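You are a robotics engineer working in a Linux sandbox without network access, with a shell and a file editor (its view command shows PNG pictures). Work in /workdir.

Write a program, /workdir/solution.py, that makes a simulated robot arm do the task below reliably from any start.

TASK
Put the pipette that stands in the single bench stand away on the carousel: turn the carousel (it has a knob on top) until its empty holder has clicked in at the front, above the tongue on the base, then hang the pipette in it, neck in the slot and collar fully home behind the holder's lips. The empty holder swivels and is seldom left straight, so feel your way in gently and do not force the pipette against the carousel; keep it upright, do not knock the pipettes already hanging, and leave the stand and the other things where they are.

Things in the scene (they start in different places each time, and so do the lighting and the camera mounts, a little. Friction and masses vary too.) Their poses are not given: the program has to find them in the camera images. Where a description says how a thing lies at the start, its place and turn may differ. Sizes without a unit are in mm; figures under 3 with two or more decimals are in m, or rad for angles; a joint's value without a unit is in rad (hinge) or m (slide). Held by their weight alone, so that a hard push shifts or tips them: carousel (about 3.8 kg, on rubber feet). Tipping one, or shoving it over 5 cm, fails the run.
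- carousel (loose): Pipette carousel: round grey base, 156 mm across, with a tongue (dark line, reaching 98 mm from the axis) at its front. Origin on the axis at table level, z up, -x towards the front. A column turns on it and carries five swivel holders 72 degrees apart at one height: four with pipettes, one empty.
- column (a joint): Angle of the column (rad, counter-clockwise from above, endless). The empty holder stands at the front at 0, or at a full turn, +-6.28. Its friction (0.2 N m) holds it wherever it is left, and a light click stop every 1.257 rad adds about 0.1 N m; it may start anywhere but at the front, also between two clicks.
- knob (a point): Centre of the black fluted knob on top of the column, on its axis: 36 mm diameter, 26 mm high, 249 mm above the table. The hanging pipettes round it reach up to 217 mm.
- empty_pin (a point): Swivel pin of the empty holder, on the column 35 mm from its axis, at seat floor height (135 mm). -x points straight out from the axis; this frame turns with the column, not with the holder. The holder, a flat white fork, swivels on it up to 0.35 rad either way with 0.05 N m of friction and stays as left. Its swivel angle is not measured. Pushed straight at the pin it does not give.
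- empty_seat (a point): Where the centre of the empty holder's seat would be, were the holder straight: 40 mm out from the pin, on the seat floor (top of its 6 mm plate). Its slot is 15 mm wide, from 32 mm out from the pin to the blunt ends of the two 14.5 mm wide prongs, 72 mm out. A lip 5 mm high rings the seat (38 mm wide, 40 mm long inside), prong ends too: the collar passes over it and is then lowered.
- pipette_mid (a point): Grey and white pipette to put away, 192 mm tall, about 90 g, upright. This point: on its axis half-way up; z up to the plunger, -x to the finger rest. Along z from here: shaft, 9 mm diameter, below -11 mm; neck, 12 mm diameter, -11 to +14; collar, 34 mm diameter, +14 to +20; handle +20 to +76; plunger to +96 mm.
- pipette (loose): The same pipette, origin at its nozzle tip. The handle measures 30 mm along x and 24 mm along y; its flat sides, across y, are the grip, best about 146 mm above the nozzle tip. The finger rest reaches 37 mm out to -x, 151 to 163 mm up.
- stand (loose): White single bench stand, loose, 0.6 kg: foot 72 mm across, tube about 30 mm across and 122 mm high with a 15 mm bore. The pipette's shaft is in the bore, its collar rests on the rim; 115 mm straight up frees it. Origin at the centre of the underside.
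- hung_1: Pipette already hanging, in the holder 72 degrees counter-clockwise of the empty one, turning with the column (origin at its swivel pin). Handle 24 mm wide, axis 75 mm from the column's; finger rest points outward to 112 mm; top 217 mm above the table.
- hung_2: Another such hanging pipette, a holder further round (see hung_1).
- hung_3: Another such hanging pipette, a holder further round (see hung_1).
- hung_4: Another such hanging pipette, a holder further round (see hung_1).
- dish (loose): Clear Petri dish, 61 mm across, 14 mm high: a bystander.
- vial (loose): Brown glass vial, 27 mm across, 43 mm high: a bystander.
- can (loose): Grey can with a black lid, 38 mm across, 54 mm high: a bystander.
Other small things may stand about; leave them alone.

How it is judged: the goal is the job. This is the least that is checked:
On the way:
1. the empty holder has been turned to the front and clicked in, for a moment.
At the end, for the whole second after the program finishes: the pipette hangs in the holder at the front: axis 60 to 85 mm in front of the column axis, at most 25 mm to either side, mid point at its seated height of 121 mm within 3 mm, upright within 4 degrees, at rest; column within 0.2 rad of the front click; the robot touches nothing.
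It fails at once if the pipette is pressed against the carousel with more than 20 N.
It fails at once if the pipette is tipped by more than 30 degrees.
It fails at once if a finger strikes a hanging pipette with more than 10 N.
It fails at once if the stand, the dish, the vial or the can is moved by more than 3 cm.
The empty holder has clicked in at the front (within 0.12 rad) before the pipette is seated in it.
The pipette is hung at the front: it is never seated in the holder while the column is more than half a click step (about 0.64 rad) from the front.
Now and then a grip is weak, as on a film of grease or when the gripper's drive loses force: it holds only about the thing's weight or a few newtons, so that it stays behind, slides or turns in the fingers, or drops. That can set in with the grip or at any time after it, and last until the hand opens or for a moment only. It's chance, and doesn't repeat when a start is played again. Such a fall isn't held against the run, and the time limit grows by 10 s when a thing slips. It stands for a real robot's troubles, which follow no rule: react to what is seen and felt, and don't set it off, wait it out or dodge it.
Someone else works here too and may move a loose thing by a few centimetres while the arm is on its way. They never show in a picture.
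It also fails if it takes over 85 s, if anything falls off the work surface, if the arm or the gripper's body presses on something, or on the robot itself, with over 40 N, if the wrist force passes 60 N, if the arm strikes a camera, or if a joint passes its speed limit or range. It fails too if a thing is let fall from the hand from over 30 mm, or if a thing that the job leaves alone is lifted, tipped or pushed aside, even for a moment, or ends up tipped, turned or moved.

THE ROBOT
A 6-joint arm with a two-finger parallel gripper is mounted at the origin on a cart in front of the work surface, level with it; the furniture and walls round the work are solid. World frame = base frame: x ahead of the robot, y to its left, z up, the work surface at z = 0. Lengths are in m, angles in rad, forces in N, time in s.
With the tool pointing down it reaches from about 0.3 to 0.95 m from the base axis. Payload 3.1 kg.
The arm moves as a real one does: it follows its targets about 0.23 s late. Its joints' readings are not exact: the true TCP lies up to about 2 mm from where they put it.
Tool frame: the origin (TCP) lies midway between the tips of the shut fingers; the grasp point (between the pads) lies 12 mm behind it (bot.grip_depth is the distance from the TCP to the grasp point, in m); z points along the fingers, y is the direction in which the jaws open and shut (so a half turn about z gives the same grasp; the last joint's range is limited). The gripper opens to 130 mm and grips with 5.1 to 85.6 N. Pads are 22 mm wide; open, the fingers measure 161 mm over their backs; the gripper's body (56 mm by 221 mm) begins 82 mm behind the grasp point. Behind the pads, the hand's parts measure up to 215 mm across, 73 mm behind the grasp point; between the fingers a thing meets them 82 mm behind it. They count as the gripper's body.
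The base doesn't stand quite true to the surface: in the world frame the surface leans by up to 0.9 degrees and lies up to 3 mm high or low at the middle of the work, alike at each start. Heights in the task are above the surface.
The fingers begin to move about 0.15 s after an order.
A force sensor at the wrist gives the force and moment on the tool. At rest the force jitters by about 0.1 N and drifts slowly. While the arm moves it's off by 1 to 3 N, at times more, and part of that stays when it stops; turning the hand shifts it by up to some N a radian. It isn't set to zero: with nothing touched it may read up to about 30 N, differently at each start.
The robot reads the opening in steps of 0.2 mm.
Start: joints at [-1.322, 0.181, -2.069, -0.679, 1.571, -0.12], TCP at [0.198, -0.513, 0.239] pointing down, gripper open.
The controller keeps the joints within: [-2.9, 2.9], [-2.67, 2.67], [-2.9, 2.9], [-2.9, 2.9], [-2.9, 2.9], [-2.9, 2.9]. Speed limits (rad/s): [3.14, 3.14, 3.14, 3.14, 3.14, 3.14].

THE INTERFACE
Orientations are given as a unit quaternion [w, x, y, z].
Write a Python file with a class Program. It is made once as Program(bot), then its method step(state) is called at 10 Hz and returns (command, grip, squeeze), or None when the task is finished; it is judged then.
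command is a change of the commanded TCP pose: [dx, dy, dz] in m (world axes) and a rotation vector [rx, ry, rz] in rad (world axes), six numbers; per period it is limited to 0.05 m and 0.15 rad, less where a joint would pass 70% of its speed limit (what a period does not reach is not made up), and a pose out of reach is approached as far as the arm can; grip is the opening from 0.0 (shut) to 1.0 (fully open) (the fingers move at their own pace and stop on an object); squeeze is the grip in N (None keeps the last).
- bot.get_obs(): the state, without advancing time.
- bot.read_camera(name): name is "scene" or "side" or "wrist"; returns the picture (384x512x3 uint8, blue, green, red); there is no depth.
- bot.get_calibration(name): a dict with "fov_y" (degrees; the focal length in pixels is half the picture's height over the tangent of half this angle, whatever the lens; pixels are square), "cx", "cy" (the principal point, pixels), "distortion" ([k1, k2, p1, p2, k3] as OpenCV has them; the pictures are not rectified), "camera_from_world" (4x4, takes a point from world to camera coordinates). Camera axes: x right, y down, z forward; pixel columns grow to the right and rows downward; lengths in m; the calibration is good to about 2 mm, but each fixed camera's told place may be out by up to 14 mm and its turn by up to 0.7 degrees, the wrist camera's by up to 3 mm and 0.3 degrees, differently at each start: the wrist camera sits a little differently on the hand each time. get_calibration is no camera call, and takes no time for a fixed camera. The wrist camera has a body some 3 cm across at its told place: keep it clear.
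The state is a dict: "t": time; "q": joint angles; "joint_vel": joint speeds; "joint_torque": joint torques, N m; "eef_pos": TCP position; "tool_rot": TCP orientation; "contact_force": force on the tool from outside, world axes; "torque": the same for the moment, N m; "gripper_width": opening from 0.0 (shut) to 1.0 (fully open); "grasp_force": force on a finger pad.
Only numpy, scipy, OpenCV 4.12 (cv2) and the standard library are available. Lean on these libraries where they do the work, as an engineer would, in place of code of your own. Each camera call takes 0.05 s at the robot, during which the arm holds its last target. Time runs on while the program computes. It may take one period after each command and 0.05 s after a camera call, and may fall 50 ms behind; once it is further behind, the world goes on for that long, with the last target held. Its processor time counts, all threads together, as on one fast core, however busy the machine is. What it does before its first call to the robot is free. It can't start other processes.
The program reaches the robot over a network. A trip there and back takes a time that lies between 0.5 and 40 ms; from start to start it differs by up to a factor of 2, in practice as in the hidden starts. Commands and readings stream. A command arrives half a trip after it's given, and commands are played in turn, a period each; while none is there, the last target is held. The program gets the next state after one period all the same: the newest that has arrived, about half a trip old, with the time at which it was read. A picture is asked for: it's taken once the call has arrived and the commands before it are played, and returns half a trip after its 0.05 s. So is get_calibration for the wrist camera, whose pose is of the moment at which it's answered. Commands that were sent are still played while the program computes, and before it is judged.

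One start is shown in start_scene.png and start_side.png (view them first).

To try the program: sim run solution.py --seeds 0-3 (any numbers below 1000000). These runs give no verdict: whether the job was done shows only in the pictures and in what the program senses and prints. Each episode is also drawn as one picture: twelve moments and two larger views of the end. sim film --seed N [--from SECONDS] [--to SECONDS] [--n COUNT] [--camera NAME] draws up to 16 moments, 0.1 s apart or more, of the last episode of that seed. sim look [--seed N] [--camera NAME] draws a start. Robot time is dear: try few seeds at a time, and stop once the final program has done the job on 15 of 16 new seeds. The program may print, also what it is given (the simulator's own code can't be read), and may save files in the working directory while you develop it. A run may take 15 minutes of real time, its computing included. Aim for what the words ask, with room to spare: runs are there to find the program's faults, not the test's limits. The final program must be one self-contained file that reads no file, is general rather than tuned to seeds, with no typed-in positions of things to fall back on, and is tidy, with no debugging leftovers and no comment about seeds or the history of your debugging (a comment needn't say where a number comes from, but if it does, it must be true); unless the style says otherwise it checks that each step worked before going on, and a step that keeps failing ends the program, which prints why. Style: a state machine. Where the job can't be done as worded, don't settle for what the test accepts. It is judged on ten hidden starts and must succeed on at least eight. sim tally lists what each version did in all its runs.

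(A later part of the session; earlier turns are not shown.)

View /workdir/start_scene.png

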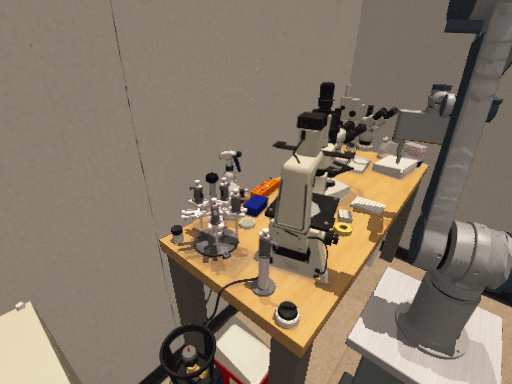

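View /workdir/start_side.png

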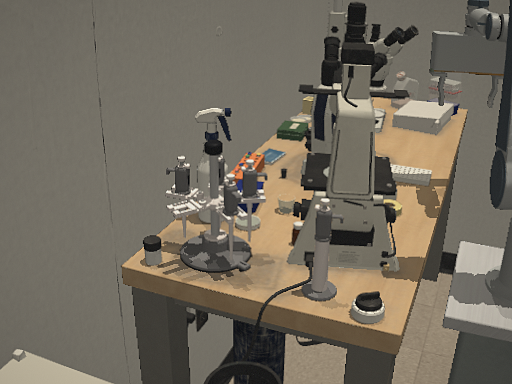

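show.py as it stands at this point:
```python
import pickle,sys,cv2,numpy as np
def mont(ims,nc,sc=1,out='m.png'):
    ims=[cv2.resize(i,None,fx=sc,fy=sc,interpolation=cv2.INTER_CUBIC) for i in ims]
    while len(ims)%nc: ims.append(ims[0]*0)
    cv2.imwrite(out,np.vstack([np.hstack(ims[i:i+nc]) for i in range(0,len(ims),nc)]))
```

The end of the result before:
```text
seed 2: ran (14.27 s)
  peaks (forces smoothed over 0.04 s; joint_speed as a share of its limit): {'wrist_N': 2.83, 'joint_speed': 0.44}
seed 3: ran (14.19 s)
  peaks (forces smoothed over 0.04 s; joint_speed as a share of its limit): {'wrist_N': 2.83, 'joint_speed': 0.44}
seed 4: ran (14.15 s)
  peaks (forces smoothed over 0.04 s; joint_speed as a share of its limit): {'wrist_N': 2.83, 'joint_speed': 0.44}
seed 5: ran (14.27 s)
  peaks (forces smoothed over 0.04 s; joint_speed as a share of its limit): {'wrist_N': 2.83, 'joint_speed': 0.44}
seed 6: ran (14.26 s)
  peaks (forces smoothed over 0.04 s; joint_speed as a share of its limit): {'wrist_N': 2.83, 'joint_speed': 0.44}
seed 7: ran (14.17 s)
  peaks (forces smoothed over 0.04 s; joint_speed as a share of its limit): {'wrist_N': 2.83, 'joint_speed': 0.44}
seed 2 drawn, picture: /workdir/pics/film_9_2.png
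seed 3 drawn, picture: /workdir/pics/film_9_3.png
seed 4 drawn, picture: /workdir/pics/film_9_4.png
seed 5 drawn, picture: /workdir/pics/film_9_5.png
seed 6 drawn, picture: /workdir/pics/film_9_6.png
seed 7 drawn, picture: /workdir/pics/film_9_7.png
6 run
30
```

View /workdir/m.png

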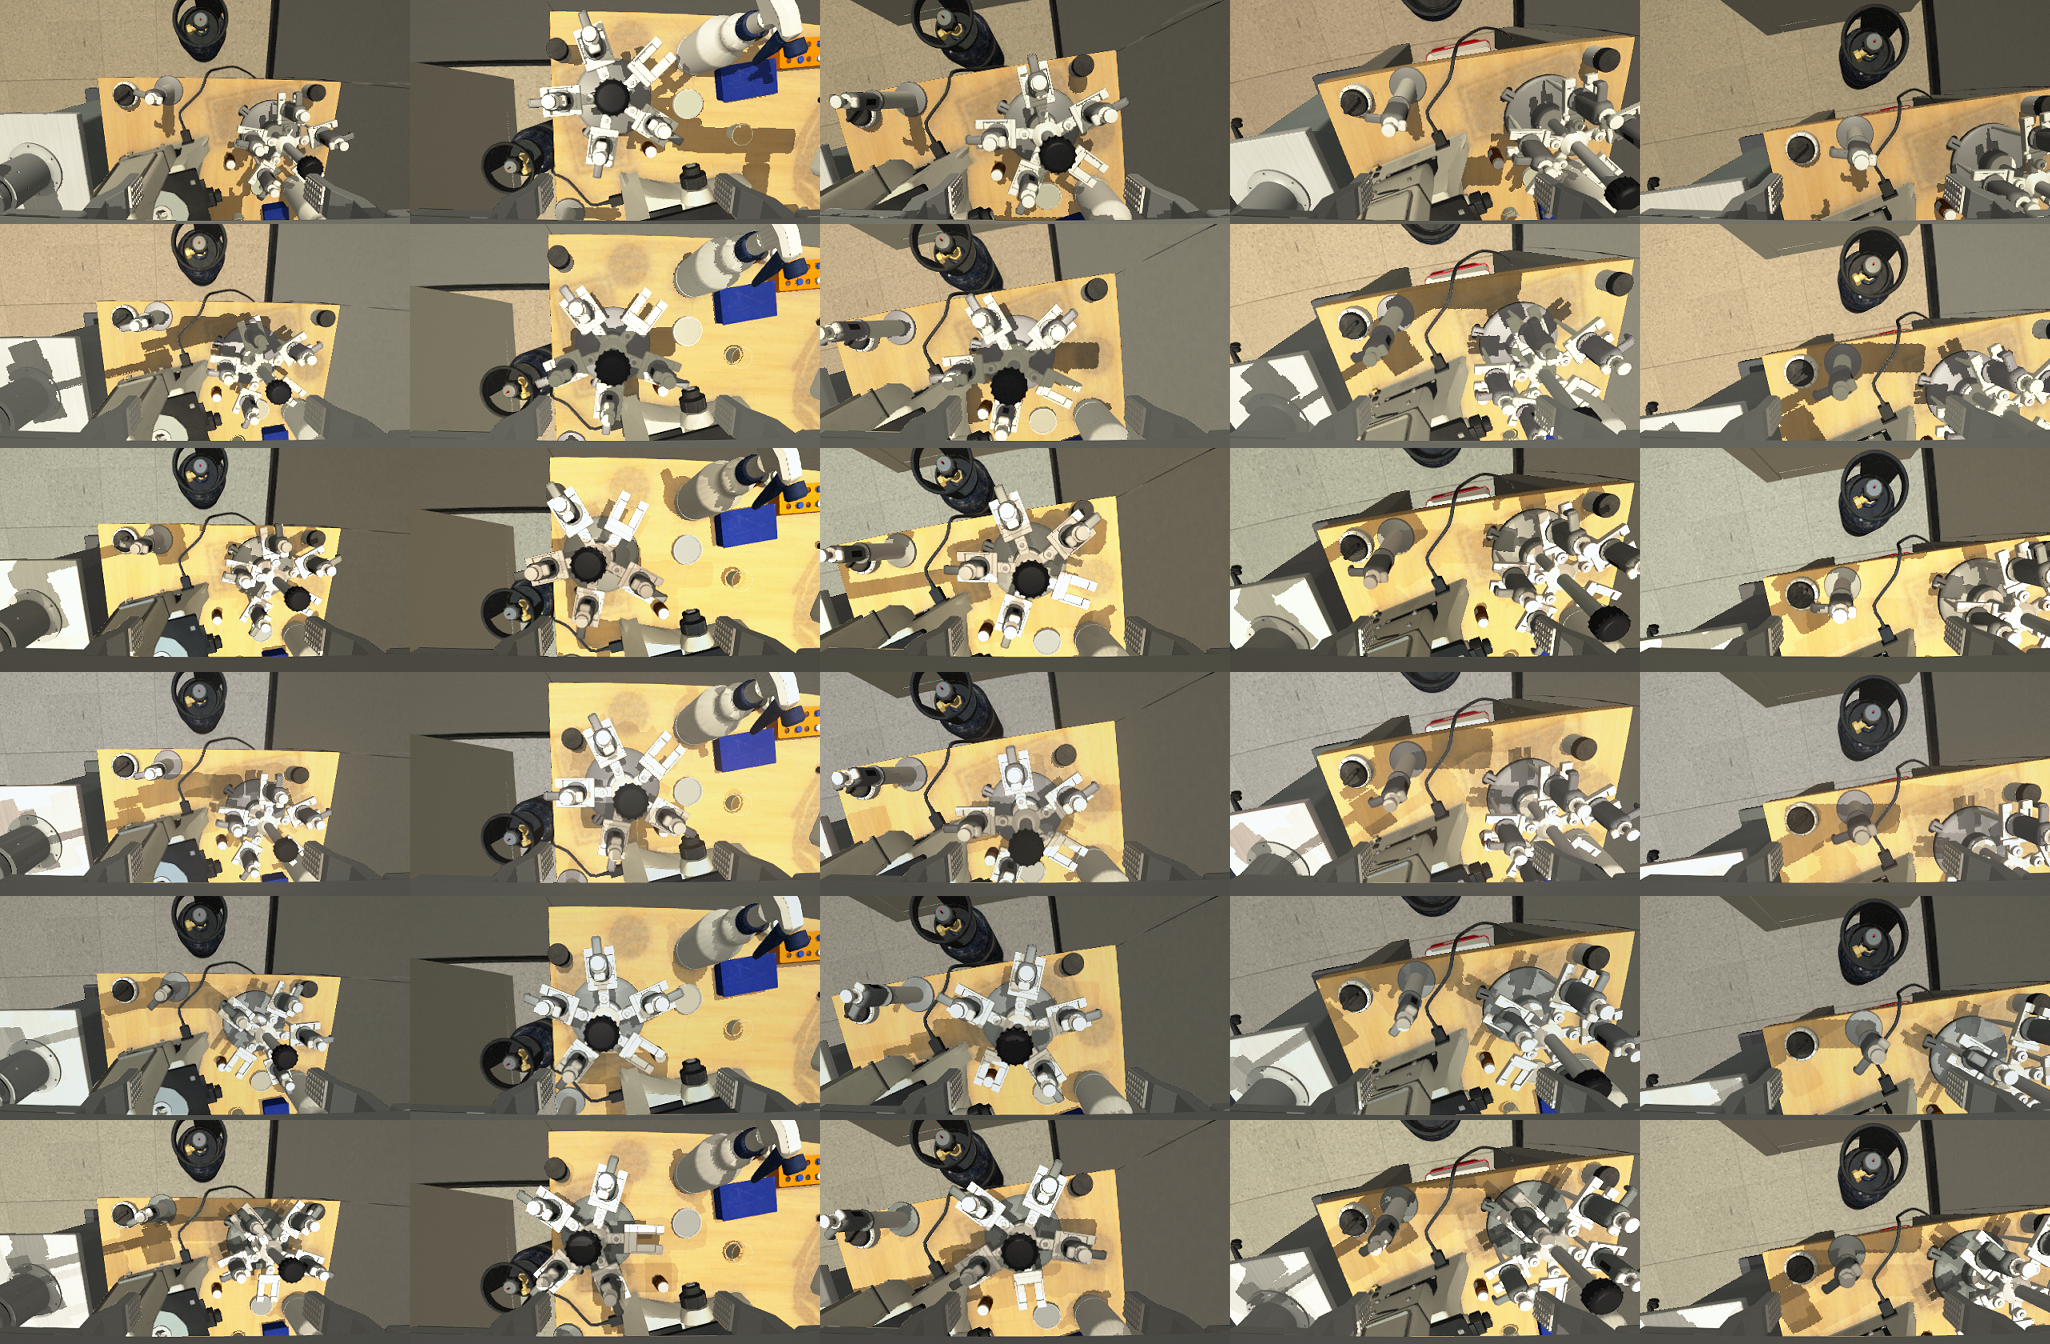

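```bash
cd /workdir; python3 -c "
from show import *
import glob
D=[pickle.load(open(f,'rb'))[1] for f in sorted(glob.glob('data/sv_*'))]
G=pickle.load(open(glob.glob('data/geo_*')[0],'rb'))[1]
def c(s,u,v): return s['im'][v-45:v+45,u-45:u+45]
mont([c(G[4],250,140),c(G[5],170,140),c(D[0][3],205,135),c(D[0][2],55,125),c(D[0][4],270,185),c(D[2][4],255,185),c(D[3][4],270,185),c(D[4][4],290,185),c(D[1][4],255,185),c(D[5][4],258,185),c(D[2][1],265,85),c(D[5][2],260,205),c(D[0][3],345,120),c(D[3][3],335,130),c(D[2][1],222,148),c(D[4][1],238,172)],4,5.5)
"
```

View /workdir/m.png

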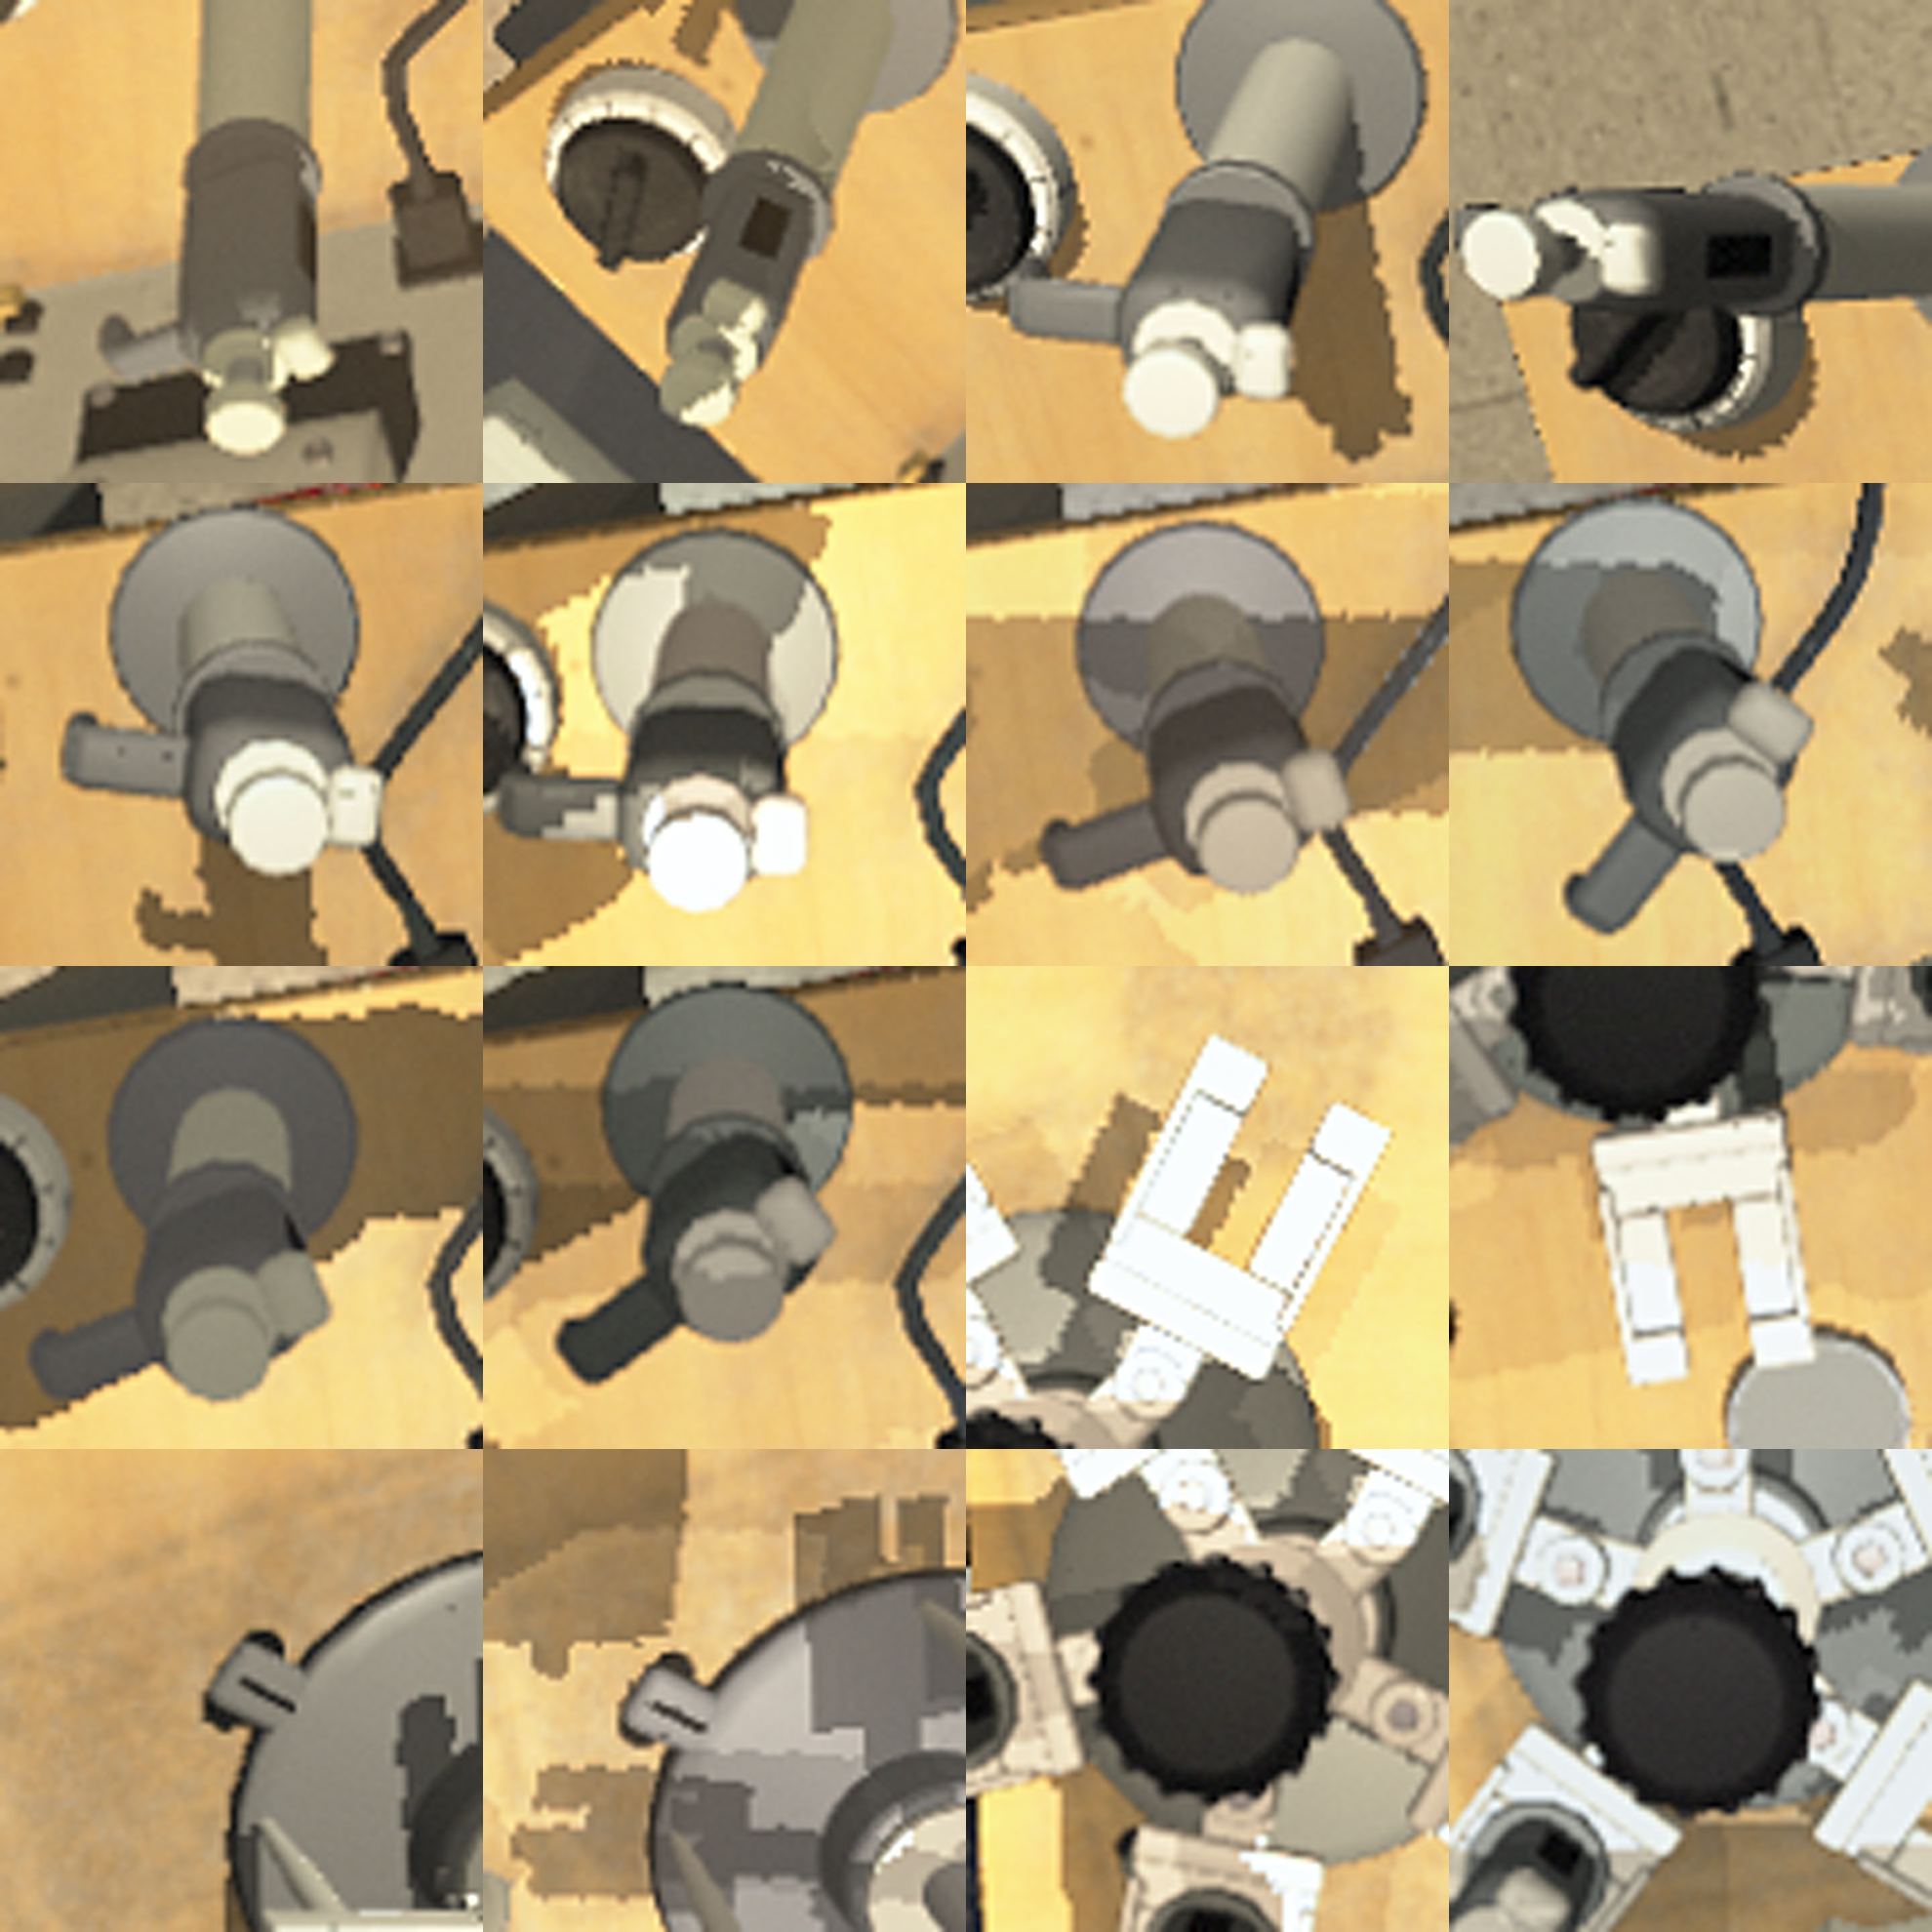

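```bash
cd /workdir; cat > vis.py <<'E'
import cv2
import numpy as np
from scipy.optimize import least_squares
from scipy.spatial.transform import Rotation as Rot

MM = 1e-3
UP = np.array([0.0, 0.0, 1.0])


def heading(angle):
    return np.array([np.cos(angle), np.sin(angle), 0.0])


def rot_z(angle):
    c, s = np.cos(angle), np.sin(angle)
    return np.array([[c, -s, 0.0], [s, c, 0.0], [0.0, 0.0, 1.0]])


def rot_vec(vector):
    return cv2.Rodrigues(np.asarray(vector, float))[0]


def wrap(angle):
    return (angle + np.pi) % (2 * np.pi) - np.pi


# ---------------------------------------------------------------- outlines

DARK, NEUTRAL, WHITE = range(3)  # picture channels: high inside an outline, low outside


class Outline:
    """Points round the top of an upright prism, with their outward normals. Given in mm."""

    def __init__(self, channel, top, wall, *pieces):
        xy, normals = (np.vstack(a) for a in zip(*pieces))
        self.channel, self.wall = channel, wall * MM
        self.points = np.c_[xy, np.full(len(xy), top)] * MM
        self.normals = np.c_[normals, np.zeros(len(xy))]

    def seen_from(self, camera, rot, origin):
        """World points and normals of the silhouette: a wall that faces the camera ends at its foot."""
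        points, normals = self.points @ rot.T + origin[..., None, :], self.normals @ rot.T
        facing = ((camera - points) * normals).sum(-1) > 0
        return points - facing[..., None] * self.wall * rot[:, 2], normals


def arc(radius, count, start=0.0, stop=2 * np.pi):
    angles = start + (stop - start) * (np.arange(count) + 0.5) / count
    normals = np.c_[np.cos(angles), np.sin(angles)]
    return radius * normals, normals


def line(a, b, count):
    """A straight edge, with the inside to the left of a -> b."""
    a, step = np.array(a, float), np.subtract(b, a)
    normal = np.array([step[1], -step[0]]) / np.hypot(*step)
    return a + step * (np.arange(count)[:, None] + 0.5) / count, np.tile(normal, (count, 1))


KNOB = Outline(DARK, 259, 22, arc(18.3, 48))
BASE = Outline(NEUTRAL, 9, 6, arc(78, 60, 0.25, 2 * np.pi - 0.25))
TONGUE = Outline(NEUTRAL, 9, 6, line((80, -10), (90, -10), 4), line((98, -7), (98, 7), 4), line((90, 10), (80, 10), 4))
FORK = Outline(WHITE, 140, 11, line((24, -22), (71, -22), 14), line((71, 22), (24, 22), 14),
               line((72, -21), (72, -8.5), 5), line((72, 8.5), (72, 21), 5),
               line((71, -7.5), (62, -7.5), 3), line((62, 7.5), (71, 7.5), 3))
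SLOT = Outline(WHITE, 135, 6, line((59, -7.5), (34, -7.5), 8), line((32, -6), (32, 6), 5), line((34, 7.5), (59, 7.5), 8))
CAP = Outline(WHITE, 191.5, 3, arc(8, 20))
REST = Outline(NEUTRAL, 162, 5, line((-19, 6), (-33, 6), 7), line((-37, 4), (-37, -4), 4), line((-33, -6), (-19, -6), 7))
FOOT = Outline(NEUTRAL, 6, 5, arc(36, 36))


class View:
    """One wrist picture, with the pose of the hand that took it."""

    LAST_ROW = 268  # the gripper's body hides the rows below

    def __init__(self, picture, calibration, state):
        blue, green, red = cv2.split(cv2.GaussianBlur(picture.astype(np.float32), (0, 0), 0.6))
        self.channels = (-np.log(green + 25) / 0.5, (blue - red) / (blue + red + 20) / 0.12,
                         np.arcsinh((2 * blue - red) / 150) / 0.3)
        self.focal = picture.shape[0] / 2 / np.tan(np.radians(calibration["fov_y"]) / 2)
        self.centre = np.array([calibration["cx"], calibration["cy"]])
        self.distortion = calibration["distortion"]
        self.told = np.linalg.inv(calibration["camera_from_world"])
        self.hand = Rot.from_quat(state["tool_rot"], scalar_first=True).as_matrix(), state["eef_pos"]

    def camera(self, world):
        """Rotation and position of the camera, with the error of its mount taken out."""
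        rot, origin = self.told[:3, :3], self.told[:3, 3]
        return rot @ rot_vec(world["eye_turn"]), origin + rot @ world["eye_shift"]

    def project(self, points, camera):
        local = (points - camera[1]) @ camera[0]
        xy = local[..., :2] / np.maximum(local[..., 2:], 0.01)
        r2 = np.minimum((xy * xy).sum(-1, keepdims=True), 1.5)
        k1, k2, _, _, k3 = self.distortion
        return self.centre + self.focal * xy * (1 + r2 * (k1 + r2 * (k2 + r2 * k3)))

    def sample(self, channel, pixels):
        """Values at the pixels; NaN outside the useful part of the picture."""
        grid = pixels.astype(np.float32).reshape(len(pixels), -1, 2)
        values = cv2.remap(self.channels[channel][:self.LAST_ROW], grid, None, cv2.INTER_LINEAR, borderValue=np.nan)
        return values.reshape(pixels.shape[:-1])

    def contrast(self, world, outline, rot, origin, reach):
        """From -1 to 1: how well the outline shows at one origin or at each of many."""
        camera = self.camera(world)
        points, normals = outline.seen_from(camera[1], rot, origin)
        inside, outside = (self.sample(outline.channel, self.project(points + side * reach * normals, camera))
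                           for side in (-1, 1))
        return np.nan_to_num(np.tanh(inside - outside)).mean(-1)

    def edges(self, world, outline, rot, origin, reach):
        """Picture edges within reach (m) of the outline: which points have one, its pixel and its normal."""
        camera = self.camera(world)
        points, normals = outline.seen_from(camera[1], rot, origin)
        pixels = self.project(points, camera)
        along = self.project(points + MM * np.cross(rot[:, 2], normals), camera) - pixels
        across = np.c_[-along[:, 1], along[:, 0]] / np.linalg.norm(along, axis=1, keepdims=True)
        width = max(2.0, reach * self.focal / np.linalg.norm(points[0] - camera[1]))
        steps = np.arange(-np.ceil(width) - 1, np.ceil(width) + 1.1, 0.5)
        profile = self.sample(outline.channel, pixels[:, None] + steps[:, None] * across[:, None])
        slope, steps = np.nan_to_num(profile[:, :-2] - profile[:, 2:]), steps[1:-1]
        middle = slope[:, 1:-1]
        peaks = (middle >= slope[:, :-2]) & (middle > slope[:, 2:]) & (middle > 0.15)
        best = 1 + np.argmax(peaks * np.tanh(2 * middle) * np.exp(-(steps[1:-1] / width) ** 2), axis=1)
        found = np.flatnonzero(peaks.any(1))
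        a, b, c = (slope[found, best[found] + k] for k in (-1, 0, 1))
        offset = steps[best[found]] + 0.25 * (a - c) / (a - 2 * b + c)
        return found, pixels[found] + offset[:, None] * across[found], across[found]


# Each of these lists (outline, rotation, origin) for a thing, given the estimates in `world`.

def upright(world, yaw):
    return rot_vec([*world["lean"], 0.0]) @ rot_z(yaw)


def knob_parts(world):
    return [(KNOB, upright(world, 0.0), world["carousel"])]


def base_parts(world):
    return [(outline, upright(world, world["front"]), world["carousel"]) for outline in (BASE, TONGUE)]


def hanging_parts(world):
    parts = []
    for k in range(1, 5):
        rot = upright(world, world["column"] + k * 2 * np.pi / 5 + np.pi)
        parts += [(outline, rot, world["carousel"] + rot @ [-0.075, 0, 0.025]) for outline in (CAP, REST)]
    return parts


def holder_parts(world):
    pin = world["carousel"] + upright(world, world["column"]) @ [0.035, 0, 0]
    return [(outline, upright(world, world["column"] + world["swivel"]), pin) for outline in (FORK, SLOT)]


def carousel_parts(world):
    return knob_parts(world) + base_parts(world) + hanging_parts(world) + holder_parts(world)


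def pipette_parts(world):
    return [(outline, upright(world, world["pipette_yaw"]), world["pipette"]) for outline in (CAP, REST)]


def stand_parts(world):
    return [(FOOT, upright(world, 0.0), world["stand"])]


def match(views, world, parts, reach=1.5 * MM):
    """Mean contrast of a thing's outlines over the views."""
    return np.mean([view.contrast(world, *part, reach) for view in views for part in parts(world)], axis=0)


def search(views, world, parts, reach, **ranges):
    """Set the named estimates to the combination of candidates that matches best."""
    trials = [dict(zip(ranges, values)) for values in product(*ranges.values())]
    world.update(max(trials, key=lambda trial: match(views, {**world, **trial}, parts, reach)))


def locate(views, world, parts, name, places, reach):
    """Set a position to the best of many places."""
    scores = [match(views, {**world, name: chunk}, parts, reach) for chunk in np.array_split(places, 1 + len(places) // 2000)]
    world[name] = places[np.argmax(np.concatenate(scores))]


def refine(views, world, parts, reaches=(4 * MM, 2 * MM, MM), **spreads):
    """Fit the named estimates to the picture edges; a spread says how far each may be expected to move."""
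    start = {name: world[name] for name in spreads}
    cuts = np.cumsum([np.size(value) for value in start.values()])

    def varied(x):
        return {**world, **{name: start[name] + np.multiply(spreads[name], dx.reshape(np.shape(start[name])))
                            for name, dx in zip(spreads, np.split(x, cuts))}}

    def misfit(x):
        trial, errors = varied(x), []
        placed = parts(trial)
        for view, view_edges in zip(views, edges):
            camera = view.camera(trial)
            points = np.vstack([outline.seen_from(camera[1], rot, origin)[0] for outline, rot, origin in placed])
            found, pixels, across = view_edges
            errors.append(((view.project(points[found], camera) - pixels) * across).sum(1))
        errors = np.concatenate(errors)
        return np.r_[np.sign(errors) * np.sqrt(np.log1p((errors / scale) ** 2)), x]

    x = np.zeros(cuts[-1])
    for reach in reaches:
        trial, edges, scale = varied(x), [], 0.3 + 0.3 * reach / MM
        placed = parts(trial)
        firsts = np.cumsum([0] + [len(part[0].points) for part in placed])
        for view in views:
            found, pixels, across = zip(*(view.edges(trial, *part, reach) for part in placed))
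            edges.append((np.concatenate([f + i for f, i in zip(found, firsts)]), np.vstack(pixels), np.vstack(across)))
        x = least_squares(misfit, x, max_nfev=5, ftol=1e-3).x
    world.update(varied(x))
E
sed -i 's/^import cv2$/from itertools import product\n\nimport cv2/' vis.py
cat > dv.py <<'E'
from vis import *
from show import *
import glob,time
np.set_printoptions(precision=4,suppress=True,linewidth=170)
def draw(v,world,parts,im,sc=5,size=(130,130),c=None):
    cam=v.camera(world);ps=[v.project(o.seen_from(cam[1],r,t)[0],cam) for o,r,t in parts(world)]
    c=np.vstack(ps).mean(0) if c is None else c
    o=np.round(c-np.array(size)/2)
    out=cv2.warpAffine(im,np.array([[sc,0,-o[0]*sc],[0,sc,-o[1]*sc]],float),(int(size[0]*sc),int(size[1]*sc)),flags=cv2.INTER_CUBIC)
    for p in np.vstack(ps): cv2.circle(out,tuple(np.round((p-o)*sc).astype(int).tolist()),1,(0,0,255),-1)
    return out
def grid(x0,x1,y0,y1,s,z=0): return np.array([[x,y,z] for x in np.arange(x0,x1,s) for y in np.arange(y0,y1,s)])
if __name__=='__main__':
  ims=[];ims2=[]
  for f in sorted(glob.glob('data/sv_*')):
    sh=pickle.load(open(f,'rb'))[1];V=[View(s['im'],s['cal'],s['st']) for s in sh]
    w=dict(eye_turn=np.zeros(3),eye_shift=np.zeros(3),lean=np.zeros(2),front=0.,swivel=0.,pipette_yaw=0.)
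    t=time.process_time()
    locate(V[:1],w,lambda w:knob_parts(w)+base_parts(w)[:1],'carousel',grid(.25,.85,-.05,.3,.005),.005)
    c0=w['carousel']
    refine(V[:4],w,knob_parts,(.008,.004),carousel=[.01,.01,.003])
    search(V[1:3],w,lambda w:hanging_parts(w)+holder_parts(w),.003,column=np.arange(0,6.28,.04))
    search(V[1:3],w,holder_parts,.003,swivel=np.arange(-.36,.37,.04))
    search([V[0],V[3]],w,lambda w:base_parts(w)[1:],.004,front=np.arange(0,6.28,.04))
    t1=time.process_time()
    refine(V[:4],w,carousel_parts,carousel=.005,front=.1,column=.1,swivel=.1,eye_turn=.003,eye_shift=.002,lean=.01)
    t2=time.process_time()
    locate(V[:1],w,lambda w:stand_parts(w)+[(CAP,upright(w,0),w['stand']+[0,0,.012])],'stand',grid(.25,.55,.1,.3,.004),.004)
    w['pipette']=w['stand']+[0,0,.012]
    refine(V[3:],w,stand_parts,stand=[.01,.01,.002]);w['pipette']=w['stand']+[0,0,.012]
    search(V[3:],w,pipette_parts,.003,pipette_yaw=np.arange(-3.14,3.14,.08))
    refine(V[3:],w,pipette_parts,pipette=.003,pipette_yaw=.1)
    print(c0,{k:np.round(v,4) for k,v in w.items()},np.round([t1-t,t2-t1,time.process_time()-t2],2))
    print('  ',[round(float(match(V[:4],w,p)),2) for p in (knob_parts,base_parts,hanging_parts,holder_parts)],[round(float(match(V[3:],w,p)),2) for p in (stand_parts,pipette_parts)])
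    ims+=[draw(V[i],w,carousel_parts,sh[i]['im'],3,(220,220)) for i in (1,2,3)]
    ims2+=[draw(V[i],w,lambda w:pipette_parts(w)+stand_parts(w),sh[i]['im'],5,(100,100)) for i in (3,4)]
  mont(ims[:9],3);mont(ims2,4,1,'m2.png')
E
OMP_NUM_THREADS=1 python3 dv.py
```

View /workdir/m.png

View /workdir/m2.png

```text
[0.655 0.115 0.   ] {'eye_turn': array([ 0.0045, -0.0038, -0.0099]), 'eye_shift': array([ 0.0004, -0.0017, -0.0028]), 'lean': array([ 0.0127, -0.0015]), 'front': np.float64(2.5208), 'swivel': np.float64(0.0893), 'pipette_yaw': np.float64(-0.323), 'carousel': array([0.6507, 0.1218, 0.0036]), 'column': np.float64(5.4113), 'stand': array([ 0.3932,  0.2176, -0.0035]), 'pipette': array([0.3931, 0.2171, 0.0125])} [0.43 0.23 0.08]
   [0.66, 0.42, 0.36, 0.58] [0.71, 0.82]
[0.6   0.115 0.   ] {'eye_turn': array([ 0.0035,  0.0011, -0.0079]), 'eye_shift': array([ 0.0001,  0.    , -0.0021]), 'lean': array([ 0.0085, -0.0035]), 'front': np.float64(2.7494), 'swivel': np.float64(0.0041), 'pipette_yaw': np.float64(0.2283), 'carousel': array([0.6011, 0.1193, 0.0048]), 'column': np.float64(5.6353), 'stand': array([ 0.37  ,  0.2111, -0.0023]), 'pipette': array([0.3702, 0.2102, 0.0103])} [0.4  0.22 0.08]
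   [0.66, 0.45, 0.31, 0.77] [0.74, 0.65]
[0.63 0.14 0.  ] {'eye_turn': array([ 0.002 ,  0.0002, -0.0094]), 'eye_shift': array([-0.0006,  0.0021, -0.0038]), 'lean': array([ 0.0102, -0.0042]), 'front': np.float64(2.6128), 'swivel': np.float64(-0.1402), 'pipette_yaw': np.float64(-0.2216), 'carousel': array([0.6276, 0.1458, 0.0055]), 'column': np.float64(1.7072), 'stand': array([ 0.3682,  0.2099, -0.0035]), 'pipette': array([0.3685, 0.2091, 0.0112])} [0.39 0.18 0.07]
   [0.79, 0.41, 0.26, 0.03] [0.68, 0.75]
[0.615 0.095 0.   ] {'eye_turn': array([ 0.0032, -0.0009, -0.01  ]), 'eye_shift': array([ 0.0005,  0.0004, -0.004 ]), 'lean': array([ 0.0115, -0.0002]), 'front': np.float64(2.5245), 'swivel': np.float64(0.0914), 'pipette_yaw': np.float64(0.1634), 'carousel': array([0.6153, 0.1013, 0.0033]), 'column': np.float64(5.4473), 'stand': array([ 0.3933,  0.2099, -0.0031]), 'pipette': array([0.3935, 0.2101, 0.0117])} [0.4  0.19 0.08]
   [0.59, 0.47, 0.39, 0.65] [0.74, 0.73]
[0.61  0.125 0.   ] {'eye_turn': array([ 0.0045, -0.0004, -0.0083]), 'eye_shift': array([-0.0002, -0.0001, -0.0015]), 'lean': array([ 0.0125, -0.0031]), 'front': np.float64(2.6521), 'swivel': np.float64(-0.1377), 'pipette_yaw': np.float64(0.7396), 'carousel': array([0.6086, 0.1321, 0.0047]), 'column': np.float64(2.6046), 'stand': array([ 0.4112,  0.2153, -0.0019]), 'pipette': array([0.4119, 0.2147, 0.0128])} [0.39 0.19 0.07]
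   [0.71, 0.39, 0.25, 0.43] [0.77, 0.74]
[0.62  0.145 0.   ] {'eye_turn': array([ 0.0054, -0.0047, -0.0087]), 'eye_shift': array([ 0.0022, -0.0001, -0.0016]), 'lean': array([0.0134, 0.0013]), 'front': np.float64(2.6193), 'swivel': np.float64(-0.0622), 'pipette_yaw': np.float64(0.4547), 'carousel': array([0.6175, 0.1496, 0.0042]), 'column': np.float64(4.7464), 'stand': array([ 0.379 ,  0.2203, -0.0024]), 'pipette': array([0.3792, 0.2198, 0.01  ])} [0.4  0.22 0.08]
   [0.73, 0.39, 0.37, 0.77] [0.68, 0.66]
```

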